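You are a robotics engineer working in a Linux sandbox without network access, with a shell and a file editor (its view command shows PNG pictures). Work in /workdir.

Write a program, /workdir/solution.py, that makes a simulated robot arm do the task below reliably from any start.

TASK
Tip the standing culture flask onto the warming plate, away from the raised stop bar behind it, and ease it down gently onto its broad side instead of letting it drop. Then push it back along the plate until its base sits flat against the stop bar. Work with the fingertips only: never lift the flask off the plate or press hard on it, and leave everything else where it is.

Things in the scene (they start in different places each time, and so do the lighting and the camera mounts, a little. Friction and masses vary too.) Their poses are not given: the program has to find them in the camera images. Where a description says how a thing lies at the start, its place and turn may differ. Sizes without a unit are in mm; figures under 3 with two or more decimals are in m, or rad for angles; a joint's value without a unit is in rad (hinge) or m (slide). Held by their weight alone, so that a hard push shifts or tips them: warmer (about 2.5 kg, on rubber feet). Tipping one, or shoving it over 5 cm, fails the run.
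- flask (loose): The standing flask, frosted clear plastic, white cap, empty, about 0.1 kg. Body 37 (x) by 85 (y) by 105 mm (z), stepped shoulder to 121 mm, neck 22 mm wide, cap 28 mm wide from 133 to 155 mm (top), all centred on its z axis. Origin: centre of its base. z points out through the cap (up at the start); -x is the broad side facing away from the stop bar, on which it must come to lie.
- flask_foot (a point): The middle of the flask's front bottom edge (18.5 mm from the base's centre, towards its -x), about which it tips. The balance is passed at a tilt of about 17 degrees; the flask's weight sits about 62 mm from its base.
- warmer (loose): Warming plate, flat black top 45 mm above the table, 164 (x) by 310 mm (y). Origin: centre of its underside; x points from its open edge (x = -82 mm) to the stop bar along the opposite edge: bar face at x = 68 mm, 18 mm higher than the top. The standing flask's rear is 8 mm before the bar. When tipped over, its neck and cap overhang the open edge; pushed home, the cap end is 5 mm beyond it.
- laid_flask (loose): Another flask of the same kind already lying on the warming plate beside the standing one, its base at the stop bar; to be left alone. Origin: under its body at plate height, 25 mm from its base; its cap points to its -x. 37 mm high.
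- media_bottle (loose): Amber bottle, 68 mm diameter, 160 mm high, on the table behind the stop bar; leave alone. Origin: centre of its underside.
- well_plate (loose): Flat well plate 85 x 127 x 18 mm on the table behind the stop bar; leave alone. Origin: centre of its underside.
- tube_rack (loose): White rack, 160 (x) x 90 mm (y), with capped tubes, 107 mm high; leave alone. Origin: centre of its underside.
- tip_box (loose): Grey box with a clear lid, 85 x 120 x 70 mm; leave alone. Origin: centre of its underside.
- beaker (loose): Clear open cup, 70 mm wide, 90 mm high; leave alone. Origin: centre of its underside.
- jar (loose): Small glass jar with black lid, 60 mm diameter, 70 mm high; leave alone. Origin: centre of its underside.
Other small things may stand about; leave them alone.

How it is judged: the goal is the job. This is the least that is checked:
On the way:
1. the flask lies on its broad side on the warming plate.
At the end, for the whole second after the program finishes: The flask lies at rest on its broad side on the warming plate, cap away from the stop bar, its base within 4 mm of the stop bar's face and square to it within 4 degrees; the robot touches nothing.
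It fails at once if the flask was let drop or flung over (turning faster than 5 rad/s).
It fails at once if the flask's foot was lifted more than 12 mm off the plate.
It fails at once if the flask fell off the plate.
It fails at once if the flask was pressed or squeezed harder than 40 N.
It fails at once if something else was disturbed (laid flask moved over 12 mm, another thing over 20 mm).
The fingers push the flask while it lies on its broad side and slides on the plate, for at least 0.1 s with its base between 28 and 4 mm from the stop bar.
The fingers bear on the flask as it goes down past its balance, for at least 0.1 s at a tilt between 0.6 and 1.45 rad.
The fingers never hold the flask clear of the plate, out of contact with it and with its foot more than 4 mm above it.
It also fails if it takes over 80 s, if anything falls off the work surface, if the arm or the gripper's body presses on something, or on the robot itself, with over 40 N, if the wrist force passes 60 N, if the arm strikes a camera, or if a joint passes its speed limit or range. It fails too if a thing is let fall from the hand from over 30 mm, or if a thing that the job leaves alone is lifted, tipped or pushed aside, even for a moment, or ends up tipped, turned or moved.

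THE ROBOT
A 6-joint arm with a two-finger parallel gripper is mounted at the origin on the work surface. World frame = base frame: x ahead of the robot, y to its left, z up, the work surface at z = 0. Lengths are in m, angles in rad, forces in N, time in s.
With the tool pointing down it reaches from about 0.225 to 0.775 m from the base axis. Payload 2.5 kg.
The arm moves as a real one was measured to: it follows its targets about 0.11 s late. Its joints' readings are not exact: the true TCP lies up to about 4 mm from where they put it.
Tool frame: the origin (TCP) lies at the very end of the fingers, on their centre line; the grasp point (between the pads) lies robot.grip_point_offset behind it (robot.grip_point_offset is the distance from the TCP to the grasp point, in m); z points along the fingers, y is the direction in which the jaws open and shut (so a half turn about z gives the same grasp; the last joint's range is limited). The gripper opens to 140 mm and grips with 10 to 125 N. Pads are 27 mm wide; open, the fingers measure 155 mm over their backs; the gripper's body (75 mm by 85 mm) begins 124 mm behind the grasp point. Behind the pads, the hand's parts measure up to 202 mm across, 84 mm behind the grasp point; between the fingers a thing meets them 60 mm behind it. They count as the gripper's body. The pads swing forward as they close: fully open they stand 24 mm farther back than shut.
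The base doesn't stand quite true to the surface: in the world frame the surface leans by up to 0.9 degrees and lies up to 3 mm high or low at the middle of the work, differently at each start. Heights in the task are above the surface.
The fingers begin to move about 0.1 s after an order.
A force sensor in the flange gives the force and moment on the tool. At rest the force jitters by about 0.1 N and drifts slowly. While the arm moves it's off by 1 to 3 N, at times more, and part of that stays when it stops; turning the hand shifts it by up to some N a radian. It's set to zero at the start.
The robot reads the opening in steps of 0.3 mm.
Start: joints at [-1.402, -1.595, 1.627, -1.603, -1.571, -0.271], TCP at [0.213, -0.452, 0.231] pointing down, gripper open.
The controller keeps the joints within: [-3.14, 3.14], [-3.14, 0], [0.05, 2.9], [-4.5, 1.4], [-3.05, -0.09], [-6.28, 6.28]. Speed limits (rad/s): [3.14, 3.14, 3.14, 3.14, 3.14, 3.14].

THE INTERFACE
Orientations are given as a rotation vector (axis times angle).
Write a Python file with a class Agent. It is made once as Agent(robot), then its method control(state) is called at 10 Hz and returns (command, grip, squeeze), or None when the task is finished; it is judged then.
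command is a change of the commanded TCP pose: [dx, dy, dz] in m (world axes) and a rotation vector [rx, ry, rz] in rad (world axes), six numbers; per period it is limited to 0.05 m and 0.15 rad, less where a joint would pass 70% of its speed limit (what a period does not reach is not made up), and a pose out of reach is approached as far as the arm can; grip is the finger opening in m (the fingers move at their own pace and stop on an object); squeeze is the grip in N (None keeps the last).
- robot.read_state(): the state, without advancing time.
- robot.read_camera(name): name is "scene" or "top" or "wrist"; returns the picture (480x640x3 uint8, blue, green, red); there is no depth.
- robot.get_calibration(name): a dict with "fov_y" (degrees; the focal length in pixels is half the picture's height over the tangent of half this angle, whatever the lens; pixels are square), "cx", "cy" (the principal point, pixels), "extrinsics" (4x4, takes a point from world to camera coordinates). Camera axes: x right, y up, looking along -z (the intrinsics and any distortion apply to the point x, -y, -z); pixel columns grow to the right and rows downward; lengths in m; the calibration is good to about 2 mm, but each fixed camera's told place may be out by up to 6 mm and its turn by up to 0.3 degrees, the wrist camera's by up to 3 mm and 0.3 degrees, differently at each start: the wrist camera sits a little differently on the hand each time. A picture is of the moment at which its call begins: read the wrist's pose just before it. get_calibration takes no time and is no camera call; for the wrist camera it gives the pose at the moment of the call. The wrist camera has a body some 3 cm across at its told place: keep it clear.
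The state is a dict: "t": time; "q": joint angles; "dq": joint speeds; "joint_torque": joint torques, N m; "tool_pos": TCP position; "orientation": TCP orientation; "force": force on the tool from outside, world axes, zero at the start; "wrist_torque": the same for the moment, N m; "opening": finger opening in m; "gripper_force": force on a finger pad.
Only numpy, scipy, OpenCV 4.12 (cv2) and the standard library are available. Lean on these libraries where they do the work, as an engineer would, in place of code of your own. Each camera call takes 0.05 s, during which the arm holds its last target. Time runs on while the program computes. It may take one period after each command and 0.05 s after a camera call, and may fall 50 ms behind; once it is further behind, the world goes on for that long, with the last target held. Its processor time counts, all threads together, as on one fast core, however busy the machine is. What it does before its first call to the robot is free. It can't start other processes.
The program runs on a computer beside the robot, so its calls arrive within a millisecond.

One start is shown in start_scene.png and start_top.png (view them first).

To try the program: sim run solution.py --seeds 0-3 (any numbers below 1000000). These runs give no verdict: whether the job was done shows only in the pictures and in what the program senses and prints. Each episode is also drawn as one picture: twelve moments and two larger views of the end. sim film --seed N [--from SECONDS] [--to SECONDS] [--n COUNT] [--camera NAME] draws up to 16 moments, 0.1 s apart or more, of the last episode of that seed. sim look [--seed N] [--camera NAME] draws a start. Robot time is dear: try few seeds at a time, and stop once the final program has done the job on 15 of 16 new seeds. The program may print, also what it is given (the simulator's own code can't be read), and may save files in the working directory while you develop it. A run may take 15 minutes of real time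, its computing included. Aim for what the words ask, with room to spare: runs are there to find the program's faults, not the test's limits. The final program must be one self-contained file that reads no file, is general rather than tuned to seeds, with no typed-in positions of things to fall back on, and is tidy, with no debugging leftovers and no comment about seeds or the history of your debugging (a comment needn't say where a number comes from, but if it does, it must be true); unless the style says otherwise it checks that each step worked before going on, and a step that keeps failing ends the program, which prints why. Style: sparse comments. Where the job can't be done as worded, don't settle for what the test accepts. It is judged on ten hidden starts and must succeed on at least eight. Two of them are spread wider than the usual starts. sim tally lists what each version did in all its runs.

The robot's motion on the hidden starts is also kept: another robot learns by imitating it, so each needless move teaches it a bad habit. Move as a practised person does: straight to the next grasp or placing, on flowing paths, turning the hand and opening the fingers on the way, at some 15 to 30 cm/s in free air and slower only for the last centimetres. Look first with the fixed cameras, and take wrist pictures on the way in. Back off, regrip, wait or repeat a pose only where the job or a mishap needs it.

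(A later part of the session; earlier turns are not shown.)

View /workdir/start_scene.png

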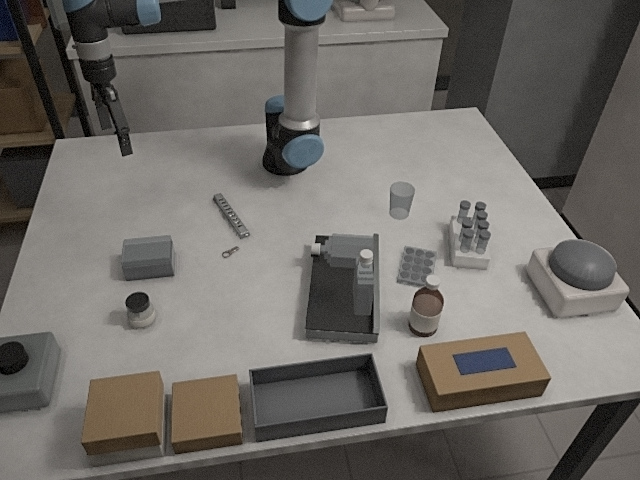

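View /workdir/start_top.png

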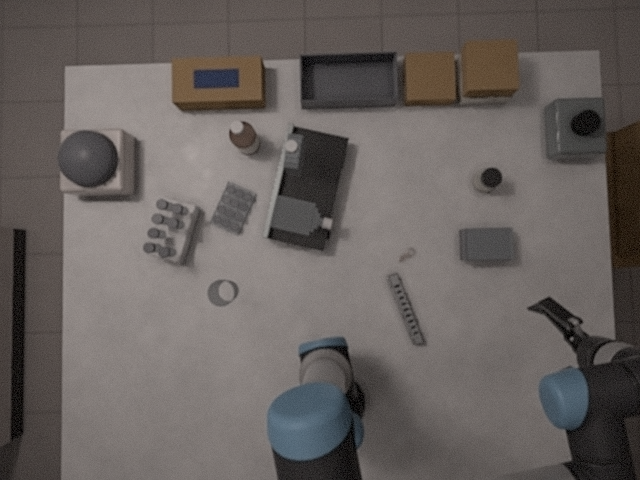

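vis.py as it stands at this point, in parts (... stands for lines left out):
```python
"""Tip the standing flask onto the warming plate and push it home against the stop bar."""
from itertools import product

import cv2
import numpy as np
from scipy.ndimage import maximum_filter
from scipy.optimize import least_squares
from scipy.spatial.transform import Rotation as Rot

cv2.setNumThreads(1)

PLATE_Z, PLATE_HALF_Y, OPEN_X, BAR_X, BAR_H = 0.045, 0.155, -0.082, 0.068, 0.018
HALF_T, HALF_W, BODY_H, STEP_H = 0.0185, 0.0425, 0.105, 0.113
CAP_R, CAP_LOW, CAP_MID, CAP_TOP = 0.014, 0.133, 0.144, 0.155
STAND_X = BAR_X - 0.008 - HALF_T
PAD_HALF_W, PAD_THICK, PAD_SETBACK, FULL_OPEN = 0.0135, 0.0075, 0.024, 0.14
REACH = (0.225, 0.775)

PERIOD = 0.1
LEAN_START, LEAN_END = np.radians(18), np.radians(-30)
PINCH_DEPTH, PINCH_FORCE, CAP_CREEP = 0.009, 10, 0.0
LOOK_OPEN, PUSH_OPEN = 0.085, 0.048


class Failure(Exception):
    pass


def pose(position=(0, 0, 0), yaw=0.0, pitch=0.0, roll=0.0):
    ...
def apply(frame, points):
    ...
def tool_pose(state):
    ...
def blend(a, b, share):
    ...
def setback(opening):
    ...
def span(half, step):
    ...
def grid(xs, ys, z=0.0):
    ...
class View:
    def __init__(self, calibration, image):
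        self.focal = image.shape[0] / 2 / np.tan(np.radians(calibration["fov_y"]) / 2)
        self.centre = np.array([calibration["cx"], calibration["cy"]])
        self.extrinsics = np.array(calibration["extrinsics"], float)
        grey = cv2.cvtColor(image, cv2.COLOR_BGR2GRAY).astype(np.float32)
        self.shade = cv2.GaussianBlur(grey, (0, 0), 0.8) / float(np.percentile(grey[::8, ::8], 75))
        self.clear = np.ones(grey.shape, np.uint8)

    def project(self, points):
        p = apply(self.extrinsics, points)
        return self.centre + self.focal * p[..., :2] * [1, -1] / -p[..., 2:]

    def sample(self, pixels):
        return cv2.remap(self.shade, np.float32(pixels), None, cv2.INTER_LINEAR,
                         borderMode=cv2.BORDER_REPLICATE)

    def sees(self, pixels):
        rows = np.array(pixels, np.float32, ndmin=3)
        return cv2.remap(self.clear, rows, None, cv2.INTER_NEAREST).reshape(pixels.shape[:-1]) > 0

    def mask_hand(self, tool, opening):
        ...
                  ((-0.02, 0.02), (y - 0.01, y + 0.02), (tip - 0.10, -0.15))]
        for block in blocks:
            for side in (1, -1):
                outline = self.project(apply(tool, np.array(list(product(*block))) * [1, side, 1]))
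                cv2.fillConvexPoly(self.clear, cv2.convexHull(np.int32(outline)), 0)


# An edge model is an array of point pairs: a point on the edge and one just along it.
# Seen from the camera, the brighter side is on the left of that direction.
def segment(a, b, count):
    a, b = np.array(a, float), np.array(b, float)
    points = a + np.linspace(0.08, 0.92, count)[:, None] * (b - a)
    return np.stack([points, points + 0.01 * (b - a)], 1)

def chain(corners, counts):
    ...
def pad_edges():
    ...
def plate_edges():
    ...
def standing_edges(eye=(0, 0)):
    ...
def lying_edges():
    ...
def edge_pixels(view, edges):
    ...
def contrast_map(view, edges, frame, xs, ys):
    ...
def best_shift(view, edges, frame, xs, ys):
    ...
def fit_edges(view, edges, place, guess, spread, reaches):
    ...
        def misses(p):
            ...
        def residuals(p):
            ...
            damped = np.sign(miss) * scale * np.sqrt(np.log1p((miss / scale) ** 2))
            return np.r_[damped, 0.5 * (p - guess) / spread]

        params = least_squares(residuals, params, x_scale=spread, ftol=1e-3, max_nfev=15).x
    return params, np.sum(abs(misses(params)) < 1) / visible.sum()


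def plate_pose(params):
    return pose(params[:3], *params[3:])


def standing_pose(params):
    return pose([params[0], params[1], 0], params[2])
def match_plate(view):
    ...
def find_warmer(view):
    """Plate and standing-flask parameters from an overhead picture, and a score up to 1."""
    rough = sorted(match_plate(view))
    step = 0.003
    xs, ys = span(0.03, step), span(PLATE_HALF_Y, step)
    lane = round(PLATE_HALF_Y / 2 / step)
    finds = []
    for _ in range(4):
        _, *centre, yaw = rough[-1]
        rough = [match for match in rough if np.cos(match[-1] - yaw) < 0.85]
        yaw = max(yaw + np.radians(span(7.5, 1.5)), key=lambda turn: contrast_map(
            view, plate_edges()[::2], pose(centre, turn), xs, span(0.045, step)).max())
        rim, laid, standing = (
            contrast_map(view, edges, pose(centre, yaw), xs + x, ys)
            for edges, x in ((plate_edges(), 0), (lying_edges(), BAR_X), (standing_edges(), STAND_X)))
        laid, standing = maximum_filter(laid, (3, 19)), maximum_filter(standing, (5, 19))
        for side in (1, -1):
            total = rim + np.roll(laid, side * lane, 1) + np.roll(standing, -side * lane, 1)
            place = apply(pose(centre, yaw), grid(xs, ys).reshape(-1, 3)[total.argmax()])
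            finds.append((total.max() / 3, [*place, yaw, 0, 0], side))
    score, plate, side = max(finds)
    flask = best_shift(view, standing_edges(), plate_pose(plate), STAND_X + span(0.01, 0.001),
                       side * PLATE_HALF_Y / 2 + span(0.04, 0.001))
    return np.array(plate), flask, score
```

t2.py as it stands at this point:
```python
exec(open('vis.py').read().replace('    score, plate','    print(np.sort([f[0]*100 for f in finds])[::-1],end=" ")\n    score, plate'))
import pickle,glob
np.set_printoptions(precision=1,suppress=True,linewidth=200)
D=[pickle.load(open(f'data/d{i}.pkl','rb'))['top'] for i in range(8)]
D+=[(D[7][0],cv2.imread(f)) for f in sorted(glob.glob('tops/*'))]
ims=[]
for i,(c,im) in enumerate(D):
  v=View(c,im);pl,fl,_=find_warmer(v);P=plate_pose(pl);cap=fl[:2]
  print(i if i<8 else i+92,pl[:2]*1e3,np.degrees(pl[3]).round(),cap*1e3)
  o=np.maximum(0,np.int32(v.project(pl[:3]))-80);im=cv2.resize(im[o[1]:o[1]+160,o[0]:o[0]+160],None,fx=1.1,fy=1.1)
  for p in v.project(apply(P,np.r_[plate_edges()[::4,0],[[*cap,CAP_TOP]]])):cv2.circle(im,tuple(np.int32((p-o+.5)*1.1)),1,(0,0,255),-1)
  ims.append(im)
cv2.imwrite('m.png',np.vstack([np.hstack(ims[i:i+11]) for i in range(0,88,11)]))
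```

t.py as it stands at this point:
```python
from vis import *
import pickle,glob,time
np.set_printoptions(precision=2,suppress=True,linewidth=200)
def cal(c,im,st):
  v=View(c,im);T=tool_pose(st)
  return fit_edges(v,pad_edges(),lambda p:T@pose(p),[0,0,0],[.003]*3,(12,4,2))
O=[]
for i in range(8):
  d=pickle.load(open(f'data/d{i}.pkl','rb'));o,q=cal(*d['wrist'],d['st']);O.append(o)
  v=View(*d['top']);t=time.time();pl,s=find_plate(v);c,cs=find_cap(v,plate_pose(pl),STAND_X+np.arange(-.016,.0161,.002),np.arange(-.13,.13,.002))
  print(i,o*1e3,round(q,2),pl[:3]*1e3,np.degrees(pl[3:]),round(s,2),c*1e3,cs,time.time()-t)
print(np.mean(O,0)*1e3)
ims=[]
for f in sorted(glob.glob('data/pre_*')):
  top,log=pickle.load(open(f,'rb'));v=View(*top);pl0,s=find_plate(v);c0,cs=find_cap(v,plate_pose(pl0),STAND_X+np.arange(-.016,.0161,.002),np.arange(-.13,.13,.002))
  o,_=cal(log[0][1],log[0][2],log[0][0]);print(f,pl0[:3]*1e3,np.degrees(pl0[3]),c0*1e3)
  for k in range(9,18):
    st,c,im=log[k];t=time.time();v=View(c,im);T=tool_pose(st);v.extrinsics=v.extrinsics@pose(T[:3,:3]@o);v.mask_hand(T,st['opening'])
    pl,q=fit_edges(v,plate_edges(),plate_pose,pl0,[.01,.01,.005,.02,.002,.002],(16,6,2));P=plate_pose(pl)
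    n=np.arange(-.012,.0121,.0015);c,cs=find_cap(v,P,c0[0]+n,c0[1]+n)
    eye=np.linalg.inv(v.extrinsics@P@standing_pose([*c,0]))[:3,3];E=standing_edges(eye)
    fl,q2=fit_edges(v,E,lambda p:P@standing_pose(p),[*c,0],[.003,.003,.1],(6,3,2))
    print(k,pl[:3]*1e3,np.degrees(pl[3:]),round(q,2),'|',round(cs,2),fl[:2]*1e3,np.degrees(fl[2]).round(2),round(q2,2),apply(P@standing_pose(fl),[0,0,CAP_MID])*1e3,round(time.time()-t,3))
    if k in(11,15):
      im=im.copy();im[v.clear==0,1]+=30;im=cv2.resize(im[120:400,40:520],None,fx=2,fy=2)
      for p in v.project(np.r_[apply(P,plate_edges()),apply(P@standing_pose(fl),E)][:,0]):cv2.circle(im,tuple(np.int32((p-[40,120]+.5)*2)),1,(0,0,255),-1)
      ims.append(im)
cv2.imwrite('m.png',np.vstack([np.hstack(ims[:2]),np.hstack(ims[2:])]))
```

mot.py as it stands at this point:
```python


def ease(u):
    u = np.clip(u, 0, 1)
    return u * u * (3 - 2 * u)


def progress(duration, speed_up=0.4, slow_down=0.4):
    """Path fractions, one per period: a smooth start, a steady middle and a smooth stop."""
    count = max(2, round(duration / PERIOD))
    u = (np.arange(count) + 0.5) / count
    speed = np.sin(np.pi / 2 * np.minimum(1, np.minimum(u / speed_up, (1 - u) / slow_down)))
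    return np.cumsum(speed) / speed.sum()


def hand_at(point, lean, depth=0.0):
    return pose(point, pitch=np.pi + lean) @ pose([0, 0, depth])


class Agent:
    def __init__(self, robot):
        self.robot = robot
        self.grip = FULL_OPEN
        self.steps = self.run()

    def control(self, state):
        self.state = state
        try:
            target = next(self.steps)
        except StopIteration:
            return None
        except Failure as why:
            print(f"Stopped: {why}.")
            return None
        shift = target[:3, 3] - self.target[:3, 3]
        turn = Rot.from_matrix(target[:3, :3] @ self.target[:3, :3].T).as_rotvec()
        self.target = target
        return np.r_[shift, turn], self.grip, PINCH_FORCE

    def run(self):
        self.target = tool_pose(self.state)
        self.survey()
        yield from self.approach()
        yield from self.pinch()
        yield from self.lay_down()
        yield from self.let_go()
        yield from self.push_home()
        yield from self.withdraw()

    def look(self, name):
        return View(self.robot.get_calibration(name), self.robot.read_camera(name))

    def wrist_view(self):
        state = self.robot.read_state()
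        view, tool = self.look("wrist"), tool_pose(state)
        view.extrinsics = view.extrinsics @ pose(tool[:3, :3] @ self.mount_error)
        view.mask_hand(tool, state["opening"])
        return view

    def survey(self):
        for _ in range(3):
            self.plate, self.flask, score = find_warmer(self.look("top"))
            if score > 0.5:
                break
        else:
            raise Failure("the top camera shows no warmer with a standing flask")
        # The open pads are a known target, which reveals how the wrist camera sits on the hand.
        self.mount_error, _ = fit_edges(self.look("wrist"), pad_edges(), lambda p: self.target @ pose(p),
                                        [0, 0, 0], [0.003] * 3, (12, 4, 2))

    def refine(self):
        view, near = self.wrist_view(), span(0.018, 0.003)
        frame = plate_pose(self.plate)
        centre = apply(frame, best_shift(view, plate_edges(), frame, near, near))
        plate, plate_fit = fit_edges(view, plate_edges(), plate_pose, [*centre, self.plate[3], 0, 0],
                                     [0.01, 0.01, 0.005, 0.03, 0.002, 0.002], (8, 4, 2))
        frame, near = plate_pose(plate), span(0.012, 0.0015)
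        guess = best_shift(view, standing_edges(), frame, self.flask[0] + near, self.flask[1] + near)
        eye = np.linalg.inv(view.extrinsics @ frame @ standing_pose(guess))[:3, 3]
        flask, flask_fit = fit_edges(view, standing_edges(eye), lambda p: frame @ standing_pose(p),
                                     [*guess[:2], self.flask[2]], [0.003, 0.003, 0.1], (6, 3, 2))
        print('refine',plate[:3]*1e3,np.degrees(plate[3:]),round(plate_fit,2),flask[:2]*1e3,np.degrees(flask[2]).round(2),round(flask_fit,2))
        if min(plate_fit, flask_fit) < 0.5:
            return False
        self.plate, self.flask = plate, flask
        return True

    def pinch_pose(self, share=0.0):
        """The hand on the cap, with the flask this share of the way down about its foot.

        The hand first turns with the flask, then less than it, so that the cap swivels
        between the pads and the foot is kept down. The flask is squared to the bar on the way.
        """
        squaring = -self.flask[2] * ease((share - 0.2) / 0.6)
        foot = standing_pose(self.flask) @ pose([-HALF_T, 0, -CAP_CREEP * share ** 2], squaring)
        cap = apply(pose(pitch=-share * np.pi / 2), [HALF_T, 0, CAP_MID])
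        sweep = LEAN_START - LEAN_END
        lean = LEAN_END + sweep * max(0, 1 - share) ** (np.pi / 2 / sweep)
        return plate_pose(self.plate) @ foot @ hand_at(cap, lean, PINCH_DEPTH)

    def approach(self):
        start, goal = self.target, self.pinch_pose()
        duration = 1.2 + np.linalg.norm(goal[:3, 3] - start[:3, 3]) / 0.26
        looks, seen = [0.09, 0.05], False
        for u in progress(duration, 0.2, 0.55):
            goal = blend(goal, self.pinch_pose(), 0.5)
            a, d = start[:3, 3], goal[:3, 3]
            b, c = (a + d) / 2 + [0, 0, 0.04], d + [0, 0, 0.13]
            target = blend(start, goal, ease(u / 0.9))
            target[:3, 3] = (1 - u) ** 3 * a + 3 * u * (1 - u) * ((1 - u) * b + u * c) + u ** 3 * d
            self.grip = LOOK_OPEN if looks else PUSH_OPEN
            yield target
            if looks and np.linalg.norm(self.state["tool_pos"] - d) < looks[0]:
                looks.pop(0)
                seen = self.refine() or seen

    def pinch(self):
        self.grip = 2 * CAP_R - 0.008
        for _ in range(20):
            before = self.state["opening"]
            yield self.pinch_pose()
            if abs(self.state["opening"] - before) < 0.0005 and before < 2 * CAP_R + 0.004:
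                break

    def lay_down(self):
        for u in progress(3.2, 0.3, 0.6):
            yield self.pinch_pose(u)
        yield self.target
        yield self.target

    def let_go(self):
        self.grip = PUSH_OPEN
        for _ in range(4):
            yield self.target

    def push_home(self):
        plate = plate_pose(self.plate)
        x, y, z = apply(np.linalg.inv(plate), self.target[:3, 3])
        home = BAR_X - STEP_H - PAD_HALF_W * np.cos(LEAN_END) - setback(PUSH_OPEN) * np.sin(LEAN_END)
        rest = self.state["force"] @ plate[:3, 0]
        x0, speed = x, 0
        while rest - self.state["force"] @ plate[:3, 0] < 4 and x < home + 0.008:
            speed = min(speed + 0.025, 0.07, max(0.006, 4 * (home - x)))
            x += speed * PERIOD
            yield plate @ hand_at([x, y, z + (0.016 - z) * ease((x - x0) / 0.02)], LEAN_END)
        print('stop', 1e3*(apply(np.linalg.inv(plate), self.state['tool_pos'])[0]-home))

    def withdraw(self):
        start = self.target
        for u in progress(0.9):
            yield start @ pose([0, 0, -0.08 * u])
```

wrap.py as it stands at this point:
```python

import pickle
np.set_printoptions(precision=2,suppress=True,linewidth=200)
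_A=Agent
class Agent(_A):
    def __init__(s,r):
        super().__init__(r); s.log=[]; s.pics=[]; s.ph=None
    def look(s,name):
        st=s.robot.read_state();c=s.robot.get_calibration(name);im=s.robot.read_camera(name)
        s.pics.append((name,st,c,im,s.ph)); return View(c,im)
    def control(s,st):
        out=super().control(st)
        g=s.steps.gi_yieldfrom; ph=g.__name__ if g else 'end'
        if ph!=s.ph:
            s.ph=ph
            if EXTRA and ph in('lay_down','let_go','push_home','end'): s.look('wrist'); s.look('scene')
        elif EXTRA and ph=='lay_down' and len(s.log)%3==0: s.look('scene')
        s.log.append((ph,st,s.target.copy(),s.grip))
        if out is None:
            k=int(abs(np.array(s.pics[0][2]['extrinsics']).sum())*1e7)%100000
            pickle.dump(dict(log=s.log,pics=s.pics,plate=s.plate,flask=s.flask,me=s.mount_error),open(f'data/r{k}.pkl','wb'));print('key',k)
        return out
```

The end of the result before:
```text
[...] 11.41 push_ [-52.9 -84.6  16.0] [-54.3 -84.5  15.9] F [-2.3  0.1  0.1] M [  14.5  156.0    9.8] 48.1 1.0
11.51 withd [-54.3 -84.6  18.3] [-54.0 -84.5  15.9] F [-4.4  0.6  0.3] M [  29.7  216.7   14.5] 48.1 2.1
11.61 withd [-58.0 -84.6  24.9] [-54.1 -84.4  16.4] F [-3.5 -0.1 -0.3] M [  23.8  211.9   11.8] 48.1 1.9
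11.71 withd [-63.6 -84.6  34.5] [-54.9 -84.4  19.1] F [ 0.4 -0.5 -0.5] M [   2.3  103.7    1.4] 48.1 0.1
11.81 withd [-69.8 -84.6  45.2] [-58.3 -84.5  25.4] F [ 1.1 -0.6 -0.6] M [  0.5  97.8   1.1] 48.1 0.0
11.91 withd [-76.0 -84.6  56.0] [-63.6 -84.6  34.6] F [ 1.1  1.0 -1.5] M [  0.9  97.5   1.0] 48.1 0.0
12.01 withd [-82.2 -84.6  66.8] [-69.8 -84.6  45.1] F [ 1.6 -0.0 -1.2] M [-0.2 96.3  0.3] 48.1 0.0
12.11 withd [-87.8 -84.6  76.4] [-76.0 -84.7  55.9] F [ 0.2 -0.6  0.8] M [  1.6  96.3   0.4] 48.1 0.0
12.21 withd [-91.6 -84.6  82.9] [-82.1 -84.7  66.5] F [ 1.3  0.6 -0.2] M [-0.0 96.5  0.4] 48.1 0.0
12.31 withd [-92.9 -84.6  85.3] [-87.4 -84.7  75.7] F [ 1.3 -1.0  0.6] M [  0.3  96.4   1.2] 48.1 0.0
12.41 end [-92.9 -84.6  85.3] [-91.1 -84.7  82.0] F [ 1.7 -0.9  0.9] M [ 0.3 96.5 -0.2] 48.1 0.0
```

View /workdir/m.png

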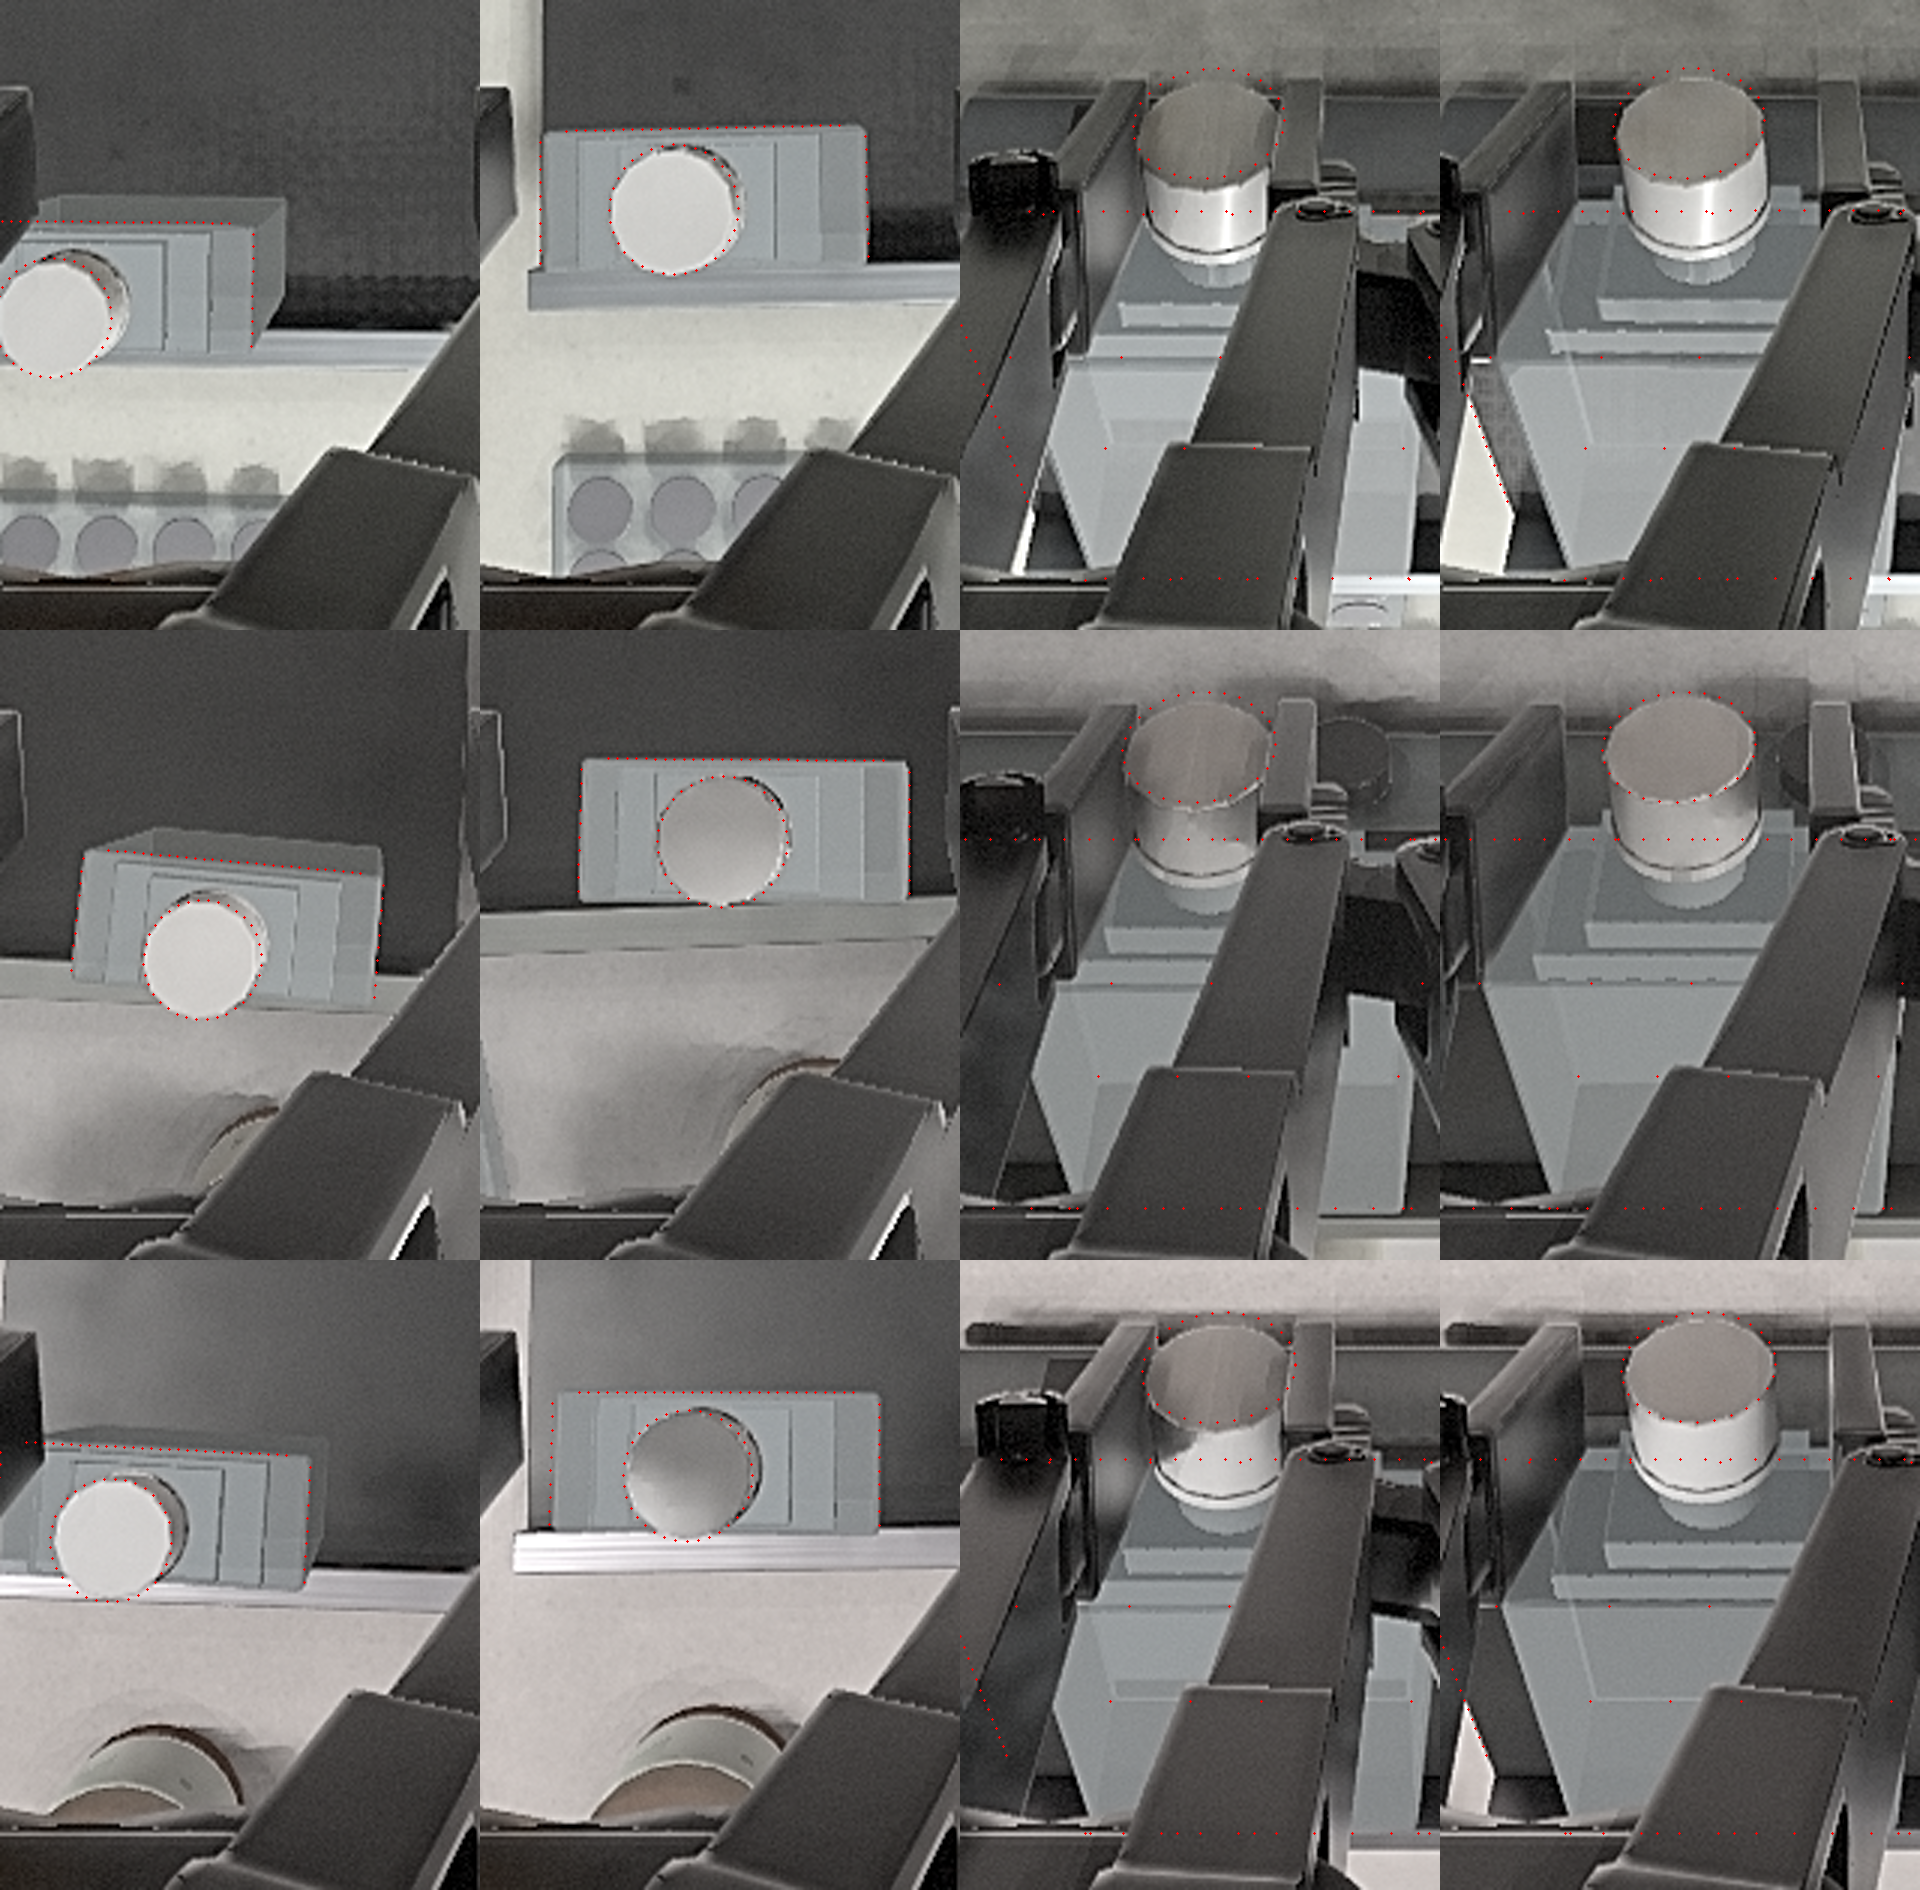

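```bash
cd /workdir; python3 - <<'E'
s=open('vis.py').read()
def rep(a,b):
    global s
    assert a in s,a
    s=s.replace(a,b)
rep('''        grey = cv2.cvtColor(image, cv2.COLOR_BGR2GRAY).astype(np.float32)
        self.shade = cv2.GaussianBlur(grey, (0, 0), 0.8) / float(np.percentile(grey[::8, ::8], 75))
        self.clear = np.ones(grey.shape, np.uint8)
''','''        image = cv2.GaussianBlur(np.float32(image), (0, 0), 0.8)
        image /= np.percentile(image[::8, ::8], 75)
        self.shade = cv2.cvtColor(image, cv2.COLOR_BGR2GRAY)
        self.blueness = image[..., 0] - image[..., 2]
        self.clear = np.ones(self.shade.shape, np.uint8)
''')
rep('''    def sample(self, pixels):
        return cv2.remap(self.shade, np.float32(pixels), None, cv2.INTER_LINEAR,
                         borderMode=cv2.BORDER_REPLICATE)
''','''    def sample(self, pixels, tint=None):
        """Brightness, plus tint times blueness."""
        def read(layer):
            return cv2.remap(layer, np.float32(pixels), None, cv2.INTER_LINEAR,
                             borderMode=cv2.BORDER_REPLICATE)

        return read(self.shade) + (0 if tint is None else tint * read(self.blueness))
''')
a=s.index("# An edge model");b=s.index("def plate_pose")
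s=s[:a]+'''class Edges:
    """Points on an outline, each paired with one just along it; the brighter side is on the left.

    A positive tint says that side is also the bluer one, a negative tint the redder.
    """

    def __init__(self, pairs, tint=0.0):
        self.pairs, self.points = pairs, pairs[:, 0]
        self.tint = np.broadcast_to(np.float32(tint), len(pairs))

    def __add__(self, other):
        return Edges(np.r_[self.pairs, other.pairs], np.r_[self.tint, other.tint])

    def normals(self, view, frame):
        pixels = view.project(apply(frame, self.pairs))
        along = pixels[:, 1] - pixels[:, 0]
        return along[:, ::-1] * [1, -1] / np.linalg.norm(along, axis=1, keepdims=True)


def chain(corners, counts, tint=0.0):
    corners = np.array(corners, float)
    pairs = [a + (np.linspace(0.08, 0.92, count)[:, None] + [0, 0.01])[..., None] * (b - a)
             for a, b, count in zip(corners, corners[1:], counts)]
    return Edges(np.concatenate(pairs), tint)


def pad_edges():
    x, y, z = PAD_HALF_W, FULL_OPEN / 2, -PAD_SETBACK
    corners = np.array([[-x, y, z - 0.03], [-x, y, z], [x, y, z], [x, y + PAD_THICK, z],
                        [x, y + PAD_THICK, z - 0.04]])
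    counts = [10, 20, 4, 10]
    return chain(corners, counts) + chain(corners[::-1] * [1, -1, 1], counts[::-1])


def plate_edges():
    y = PLATE_HALF_Y
    rim = chain([[BAR_X, -y, 0], [OPEN_X, -y, 0], [OPEN_X, y, 0], [BAR_X, y, 0]], [20, 40, 20])
    return rim + chain([[BAR_X, y, BAR_H], [BAR_X, -y, BAR_H]], [20])


def standing_edges(eye=(0, 0)):
    t, w, h = HALF_T, HALF_W, BODY_H
    body = chain([[t, w, h], [-t, w, h], [-t, -w, h], [t, -w, h]], [12, 30, 12], TINT)
    angle = np.linspace(0, 2 * np.pi, 30, endpoint=False)[:, None] + [0, 0.01]
    x, y = CAP_R * np.cos(angle), CAP_R * np.sin(angle)
    facing = (x * (eye[0] - x) + y * (eye[1] - y))[:, :1] > 0
    cap = np.stack(np.broadcast_arrays(x, y, np.where(facing, CAP_LOW, CAP_TOP)), -1)
    return body + Edges(cap, -TINT)


def lying_edges():
    w, top = HALF_W, 2 * HALF_T
    side = np.array([[0, w, top], [-BODY_H, w, top], [-BODY_H, 0.7 * w, top]])
    cap = [[-CAP_TOP, -CAP_R, HALF_T], [-CAP_LOW, -CAP_R, HALF_T],
           [-CAP_LOW, CAP_R, HALF_T], [-CAP_TOP, CAP_R, HALF_T]]
    return (chain(side, [12, 4], TINT) + chain(side[::-1] * [1, -1, 1], [4, 12], TINT)
            + chain(cap, [6, 6, 6], -TINT))


def shoulder_edges():
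    """What the hand sees of a lying flask from beyond its cap."""
    w, x, top = HALF_W, -BODY_H, 2 * HALF_T
    cap = np.array([[-CAP_TOP, -CAP_R, HALF_T], [-CAP_LOW, -CAP_R, HALF_T]])
    underside = np.array([[x, w, 0], [x, 0.75 * w, 0]])
    return (chain([[x, w, top], [x, -w, top]], [30])
            + chain(underside, [5], TINT) + chain(underside[::-1] * [1, -1, 1], [5], TINT)
            + chain(cap, [6], -TINT) + chain(cap[::-1] * [1, -1, 1], [6], -TINT))


def contrast_map(view, edges, frame, xs, ys):
    """The edges' mean contrast for each shift in the frame's plane."""
    shifts = grid(xs, ys).reshape(-1, 3)
    normals = edges.normals(view, frame @ pose(shifts.mean(0)))
    pixels = view.project(apply(frame, edges.points) + (shifts @ frame[:3, :3].T)[:, None])
    bright, dark = (view.sample(pixels + side * normals, edges.tint) for side in (2, -2))
    contrast = np.tanh(7 * (bright - dark) / (abs(bright + dark) + 0.1)) * view.sees(pixels)
    return contrast.mean(1).reshape(len(xs), len(ys))


def best_shift(view, edges, frame, xs, ys):
    return grid(xs, ys).reshape(-1, 3)[contrast_map(view, edges, frame, xs, ys).argmax()]


def fit_edges(view, edges, place, guess, spread, reaches):
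    """Fit place(params) to the picture; returns params and the share of visible edge that fits."""
    params = guess = np.array(guess, float)
    for reach in reaches:
        frame = place(params)
        pixels, normals = view.project(apply(frame, edges.points)), edges.normals(view, frame)
        steps = span(reach + 1, 0.125)
        profile = view.sample(pixels[:, None] + steps[:, None] * normals[:, None], edges.tint[:, None])
        rise = cv2.GaussianBlur(profile[:, 16:] - profile[:, :-16], (17, 1), 4)
        found = pixels + steps[8 + rise.argmax(1), None] * normals
        visible = view.sees(pixels)
        good = visible & view.sees(found) & (rise.max(1) > 0.03)
        if good.sum() < 12:
            return guess, 0.0

        def misses(p):
            model = view.project(apply(place(p), edges.points[good]))
            return np.sum((model - found[good]) * normals[good], 1)

        def residuals(p):
            miss, scale = misses(p), reach / 5
            damped = np.sign(miss) * scale * np.sqrt(np.log1p((miss / scale) ** 2))
            return np.r_[damped, 0.5 * (p - guess) / spread]

        params = least_squares(residuals, params, x_scale=spread, ftol=1e-3, max_nfev=15).x
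    return params, np.sum(abs(misses(params)) < 1) / visible.sum()


'''+s[b:]
rep("plate_edges()[::2]","plate_edges()")
s=s.replace("standing_pose","flask_pose")
rep('''LEAN_START, LEAN_END = np.radians(18), np.radians(-30)
PINCH_DEPTH, PINCH_FORCE, CAP_CREEP = 0.009, 10, 0.0
LOOK_OPEN, PUSH_OPEN = 0.085, 0.048
''','''TINT = 1.5
HAND_SWEEP = np.radians(48)
PINCH_DEPTH, CAP_CREEP, TIP_CLEARANCE = 0.009, 0.001, 0.009
LOOK_OPEN, PUSH_OPEN = 0.085, 0.048
PINCH_FORCE, SEAT_FORCE, JAM_FORCE, TIPPING_LIMIT = 10, 3.5, 9, 28
''')
m=open('mot.py').read()
m=m[:m.index("    def run(self)")]+'''    def run(self):
        self.target = tool_pose(self.state)
        self.survey()
        yield from self.take_cap()
        yield from self.lay_down()
        yield from self.let_go()
        fault = yield from self.push_home()
        yield from self.withdraw()
        if fault:
            raise Failure(fault)
        self.inspect()

    def look(self, name):
        return View(self.robot.get_calibration(name), self.robot.read_camera(name))

    def wrist_view(self):
        state = self.robot.read_state()
        view, tool = self.look("wrist"), tool_pose(state)
        view.extrinsics = view.extrinsics @ pose(tool[:3, :3] @ self.mount_error)
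        view.mask_hand(tool, state["opening"])
        return view

    def on_plate(self, point):
        return apply(np.linalg.inv(plate_pose(self.plate)), point)

    def arrived(self):
        return np.linalg.norm(self.state["tool_pos"] - self.target[:3, 3]) < 0.002

    def on_cap(self):
        return abs(self.state["opening"] - 2 * CAP_R) < 0.004

    def survey(self):
        for _ in range(3):
            self.plate, self.flask, score = find_warmer(self.look("top"))
            if score > 0.48:
                break
        else:
            raise Failure("the top camera shows no warmer with a standing flask")
        # Far from the base the arm cannot lean the hand back as much.
        distance = np.linalg.norm(apply(plate_pose(self.plate), self.flask)[:2])
        self.end_lean = np.radians(np.interp(distance, [0.67, REACH[1]], [18, 3])) - HAND_SWEEP
        # The open pads are a known target, which shows how the wrist camera sits on the hand.
        error, fit = fit_edges(self.look("wrist"), pad_edges(), lambda p: self.target @ pose(p),
                               [0, 0, 0], [0.003] * 3, (12, 4, 2))
        self.mount_error = error if fit > 0.4 else np.zeros(3)

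    def refine(self):
        view, near = self.wrist_view(), span(0.018, 0.003)
        frame = plate_pose(self.plate)
        centre = apply(frame, best_shift(view, plate_edges(), frame, near, near))
        plate, plate_fit = fit_edges(view, plate_edges(), plate_pose, [*centre, self.plate[3], 0, 0],
                                     [0.01, 0.01, 0.005, 0.03, 0.002, 0.002], (8, 4, 2))
        if plate_fit < 0.55 or abs(plate[2] - PLATE_Z) > 0.013:
            return False
        frame, near = plate_pose(plate), span(0.012, 0.0015)
        guess = best_shift(view, standing_edges(), frame, STAND_X + near / 2, self.flask[1] + near)
        eye = np.linalg.inv(view.extrinsics @ frame @ flask_pose(guess))[:3, 3]
        flask, flask_fit = fit_edges(view, standing_edges(eye), lambda p: frame @ flask_pose(p),
                                     guess, [0.003, 0.003, 0.1], (6, 3, 2))
        self.plate = plate
        if flask_fit < 0.4:
            return False
        self.flask = flask
        return True

    def pinch_pose(self, share=0.0):
        """The hand on the cap, with the flask this share of the way down about its foot.

        The hand first turns with the flask, then less than it, so that the cap swivels
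        between the pads and the foot is kept down. The flask is squared to the bar on the way.
        """
        squaring = -self.flask[2] * ease((share - 0.2) / 0.6)
        foot = flask_pose(self.flask) @ pose([-HALF_T, 0, -CAP_CREEP * share ** 2], squaring)
        cap = apply(pose(pitch=-share * np.pi / 2), [HALF_T, 0, CAP_MID])
        lean = self.end_lean + HAND_SWEEP * max(0, 1 - share) ** (np.pi / 2 / HAND_SWEEP)
        return plate_pose(self.plate) @ foot @ hand_at(cap, lean, PINCH_DEPTH)

    def move(self, goal, duration):
        start = self.target
        for u in progress(duration):
            yield blend(start, goal, u)

    def wait_for(self, condition, periods=10):
        for _ in range(periods):
            yield self.target
            if condition():
                return True
        return False

    def take_cap(self):
        seen = yield from self.approach()
        if seen and (yield from self.pinch()):
            return
        for height, lean in ((0.04, 0.0), (0.06, -0.15), (0.05, -0.3)):
            self.grip = LOOK_OPEN
            yield from self.wait_for(lambda: self.state["opening"] > PUSH_OPEN)
            yield from self.move(pose([0, 0, height]) @ self.pinch_pose() @ pose(pitch=lean), 0.8)
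            seen = self.refine()
            if seen:
                self.grip = PUSH_OPEN
                yield from self.move(self.pinch_pose(), 1.0)
                if (yield from self.pinch()):
                    return
        raise Failure("the fingertips could not take the cap" if seen
                      else "the wrist camera could not make out the flask")

    def approach(self):
        start, goal = self.target, self.pinch_pose()
        duration = 1.2 + np.linalg.norm(goal[:3, 3] - start[:3, 3]) / 0.24
        look_distances, seen = [0.085, 0.05], False
        for u in progress(duration, 0.2, 0.5):
            goal = blend(goal, self.pinch_pose(), 0.5)
            a, b = start[:3, 3], goal[:3, 3]
            target = blend(start, goal, ease(u / 0.9))
            target[:3, 3] = bezier([a, 0.55 * a + 0.45 * b + [0, 0, 0.04], b + [0, 0, 0.13], b], u)
            self.grip = LOOK_OPEN if look_distances else PUSH_OPEN
            yield target
            if look_distances and np.linalg.norm(self.state["tool_pos"] - b) < look_distances[0]:
                look_distances.pop(0)
                seen = self.refine() or seen
                if not seen and not look_distances:
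                    break
        return seen

    def pinch(self):
        self.grip = 2 * CAP_R - 0.008
        return (yield from self.wait_for(lambda: self.arrived() and self.on_cap()
                                         and self.state["gripper_force"] > PINCH_FORCE / 2))

    def lay_down(self):
        unloaded = np.array(self.state["force"])
        for u in progress(3.2, 0.3, 0.6):
            yield self.pinch_pose(u)
            if not self.on_cap():
                raise Failure("the cap slipped from the fingertips")
            if np.linalg.norm(self.state["force"] - unloaded) > TIPPING_LIMIT:
                raise Failure("the flask jammed while tipping")
        if not (yield from self.wait_for(self.arrived)):
            raise Failure("the arm could not bring the flask all the way down")

    def let_go(self):
        self.grip = PUSH_OPEN
        if not (yield from self.wait_for(lambda: self.state["opening"] > PUSH_OPEN - 0.004)):
            raise Failure("the fingers did not open")

    def push_home(self):
        """Push on the shoulder, a fingertip each side of the neck; returns what went wrong, if any."""
        plate, lean = plate_pose(self.plate), self.end_lean
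        x0, y, z0 = self.on_plate(self.target[:3, 3])
        height = TIP_CLEARANCE - PAD_HALF_W * np.sin(lean)
        home = BAR_X - STEP_H - PAD_HALF_W * np.cos(lean) - setback(PUSH_OPEN) * np.sin(lean)
        x, speed, loads = x0, 0.0, []
        while x < home + 0.01:
            speed = min(speed + 0.025, 0.07, max(0.007, 4 * (home - x)))
            x += speed * PERIOD
            yield plate @ hand_at([x, y, z0 + (height - z0) * ease((x - x0) / 0.02)], lean)
            loads.append(-np.dot(self.state["force"], plate[:3, 0]))
            short = home - self.on_plate(self.state["tool_pos"])[0]
            if loads[-1] - np.median(loads) > (SEAT_FORCE if short < 0.001 else JAM_FORCE):
                return None if short < 0.004 else f"the push jammed {1000 * short:.0f} mm short"
        return "the push never met the stop bar"

    def withdraw(self):
        start, back = self.target, -plate_pose(self.plate)[:3, 0]
        path = [np.zeros(3), 0.02 * back, 0.025 * back + [0, 0, 0.02], 0.04 * back + [0, 0, 0.065]]
        for u in progress(0.9):
            yield pose(bezier(path, u)) @ start
        if not (yield from self.wait_for(self.arrived)):
            raise Failure("the hand could not withdraw")

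    def inspect(self):
        frame, lane = plate_pose(self.plate), self.on_plate(self.target[:3, 3])[1]
        (x, _, skew), fit = fit_edges(self.wrist_view(), shoulder_edges(), lambda p: frame @ flask_pose(p),
                                      [BAR_X, lane, 0], [0.005, 0.005, 0.05], (6, 3, 2))
        if fit < 0.4:
            raise Failure("the stop bar was felt, but the picture does not confirm the flask's place")
        place = f"{1000 * (BAR_X - x):.1f} mm from the stop bar, {np.degrees(skew):.1f} degrees off square"
        if BAR_X - x > 0.004 or abs(skew) > np.radians(4):
            raise Failure(f"the flask is not home: {place}")
        print(f"Done: the flask lies {place}.")
'''
m=m.replace("def hand_at",'''def bezier(points, u):
    return BPoly(np.array(points)[:, None], [0, 1])(u)


def hand_at''')
s=s.replace("from scipy.nd","from scipy.interpolate import BPoly\nfrom scipy.nd")
open('solution.py','w').write(s+m)
E
cat > t3.py <<'E'
import solution as S
from solution import *
import pickle,glob,time,sys
np.set_printoptions(precision=2,suppress=True,linewidth=200)
F=S.fit_edges;Q=[]
def fe(*a):
  r=F(*a);Q.append(round(float(r[1]),2));return r
S.fit_edges=fe
class Rb:
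  def read_state(s):return s.p[1]
  def get_calibration(s,n):
    if s.q:s.p=s.q.pop(0)
    return s.p[2]
  def read_camera(s,n):return s.p[3]
for f in sorted(glob.glob('data/r*')):
  d=pickle.load(open(f,'rb'));r=Rb();r.q=d['pics'][:2];a=Agent(r);a.target=tool_pose(d['log'][0][1]);t=time.time();a.survey();print(f,a.plate[:3]*1e3,np.degrees(a.plate[3]),a.flask*1e3,a.mount_error*1e3,Q,round(time.time()-t,2));Q.clear()
  for p in d['pics'][2:]:
    r.p=p
    if p[0]!='wrist':continue
    if p[4] in('approach','take_cap'):t=time.time();ok=a.refine();print('  ',ok,a.plate[:3]*1e3,np.degrees(a.plate[3]).round(2),a.flask[:2]*1e3,np.degrees(a.flask[2]).round(2),Q,round(time.time()-t,3));Q.clear()
    last=p
  r.p=last;a.target=d['log'][-1][2]
  try:a.inspect()
  except Failure as e:print('FAIL',e)
  print('  ',Q);Q.clear()
E
OMP_NUM_THREADS=1 python3 t3.py
sed -i "s/'vis.py'/'solution.py'/" t2.py; python3 t2.py > t2b.out; sort t2b.out | head -5
python3 - <<'E'
import re,numpy as np
g=lambda f:np.array([[float(x) for x in re.findall(r'-?\d+\.?\d*',l)] for l in open('/workdir/'+f)])
a,b=g('t2.out'),g('t2b.out');print(abs(a-b)[:,9:].max(0), (b[:,0]-b[:,1]).min(),b[:,2].max())
from solution import *
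import pickle
rows=[]
for k in(41767,17518):
  d=pickle.load(open(f'data/r{k}.pkl','rb'));P=plate_pose(d['plate']);A=[]
  for n,st,c,im,ph in d['pics']:
    if n=='scene':
      o=np.int32(View(c,im).project(apply(P,[-.02,d['flask'][1],.06])))-[50,50]
      A.append(cv2.convertScaleAbs(cv2.resize(im[o[1]:o[1]+100,o[0]:o[0]+100],None,fx=3.2,fy=3.2,interpolation=cv2.INTER_CUBIC),alpha=1.3))
  A=A[:10]+A[-3:-2]+A[-1:];rows+=[np.hstack(A[:6]),np.hstack(A[6:12])]
cv2.imwrite('m.png',np.vstack(rows))
E
```

View /workdir/m.png

```text
data/r17518.pkl [515.62  17.54  45.  ] 86.5 [39.5 83.5  0. ] [ 0.6  -1.95  0.28] [0.74] 0.84
   True [509.95  10.73  39.89] 86.52 [41.56 81.91] -2.86 [0.79, 0.85] 0.027
   True [509.91  10.45  39.79] 86.53 [41.53 82.  ] -2.73 [0.83, 0.76] 0.019
Done: the flask lies -3.8 mm from the stop bar, -0.3 degrees off square.
   [0.96]
data/r24339.pkl [517.38 -39.62  45.  ] 84.5 [ 36.5 -75.5   0. ] [1.85 1.43 0.27] [0.73] 0.76
   True [515.17 -42.78  40.1 ] 83.98 [ 40.11 -79.61] -4.51 [0.85, 0.68] 0.037
   True [515.46 -42.74  40.57] 83.97 [ 40.21 -79.6 ] -4.22 [0.91, 0.86] 0.036
Done: the flask lies 0.2 mm from the stop bar, -0.5 degrees off square.
   [0.91]
data/r41767.pkl [604.01  90.94  45.  ] 105.5 [ 41.5 -81.5   0. ] [-1.01 -0.38  1.79] [0.74] 0.7
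   True [604.06  93.16  38.56] 104.25 [ 44.68 -85.24] -2.01 [0.82, 0.6] 0.048
   True [604.38  92.96  38.76] 104.22 [ 42.59 -84.5 ] 0.02 [0.87, 0.7] 0.035
Done: the flask lies -1.1 mm from the stop bar, -0.3 degrees off square.
   [0.8]
data/r45041.pkl [586.82  64.7   45.  ] 93.0 [ 44.5 -70.5   0. ] [ 2.72  1.79 -0.73] [0.68] 0.93
   True [589.29  61.61  42.04] 93.63 [ 42.07 -77.6 ] -1.61 [0.84, 0.66] 0.042
   True [589.31  61.68  41.9 ] 93.63 [ 42.46 -77.24] -0.91 [0.83, 0.54] 0.041
Done: the flask lies -1.0 mm from the stop bar, -0.1 degrees off square.
   [0.93]
[87.9 70.7 37.8 36.1 34.  32.4 26.8 26.2] 0 [536.5  -0.3] 77.0 [43.5 88.5]
[101.3 213.7  30.   12.  167. ] 17.200000000000003 37.8
Traceback (most recent call last):
  File "/workdir/t2.py", line 11, in <module>
    for p in v.project(apply(P,np.r_[plate_edges()[::4,0],[[*cap,CAP_TOP]]])):cv2.circle(im,tuple(np.int32((p-o+.5)*1.1)),1,(0,0,255),-1)
                                     ~~~~~~~~~~~~~^^^^^^^
TypeError: 'Edges' object is not subscriptable
```

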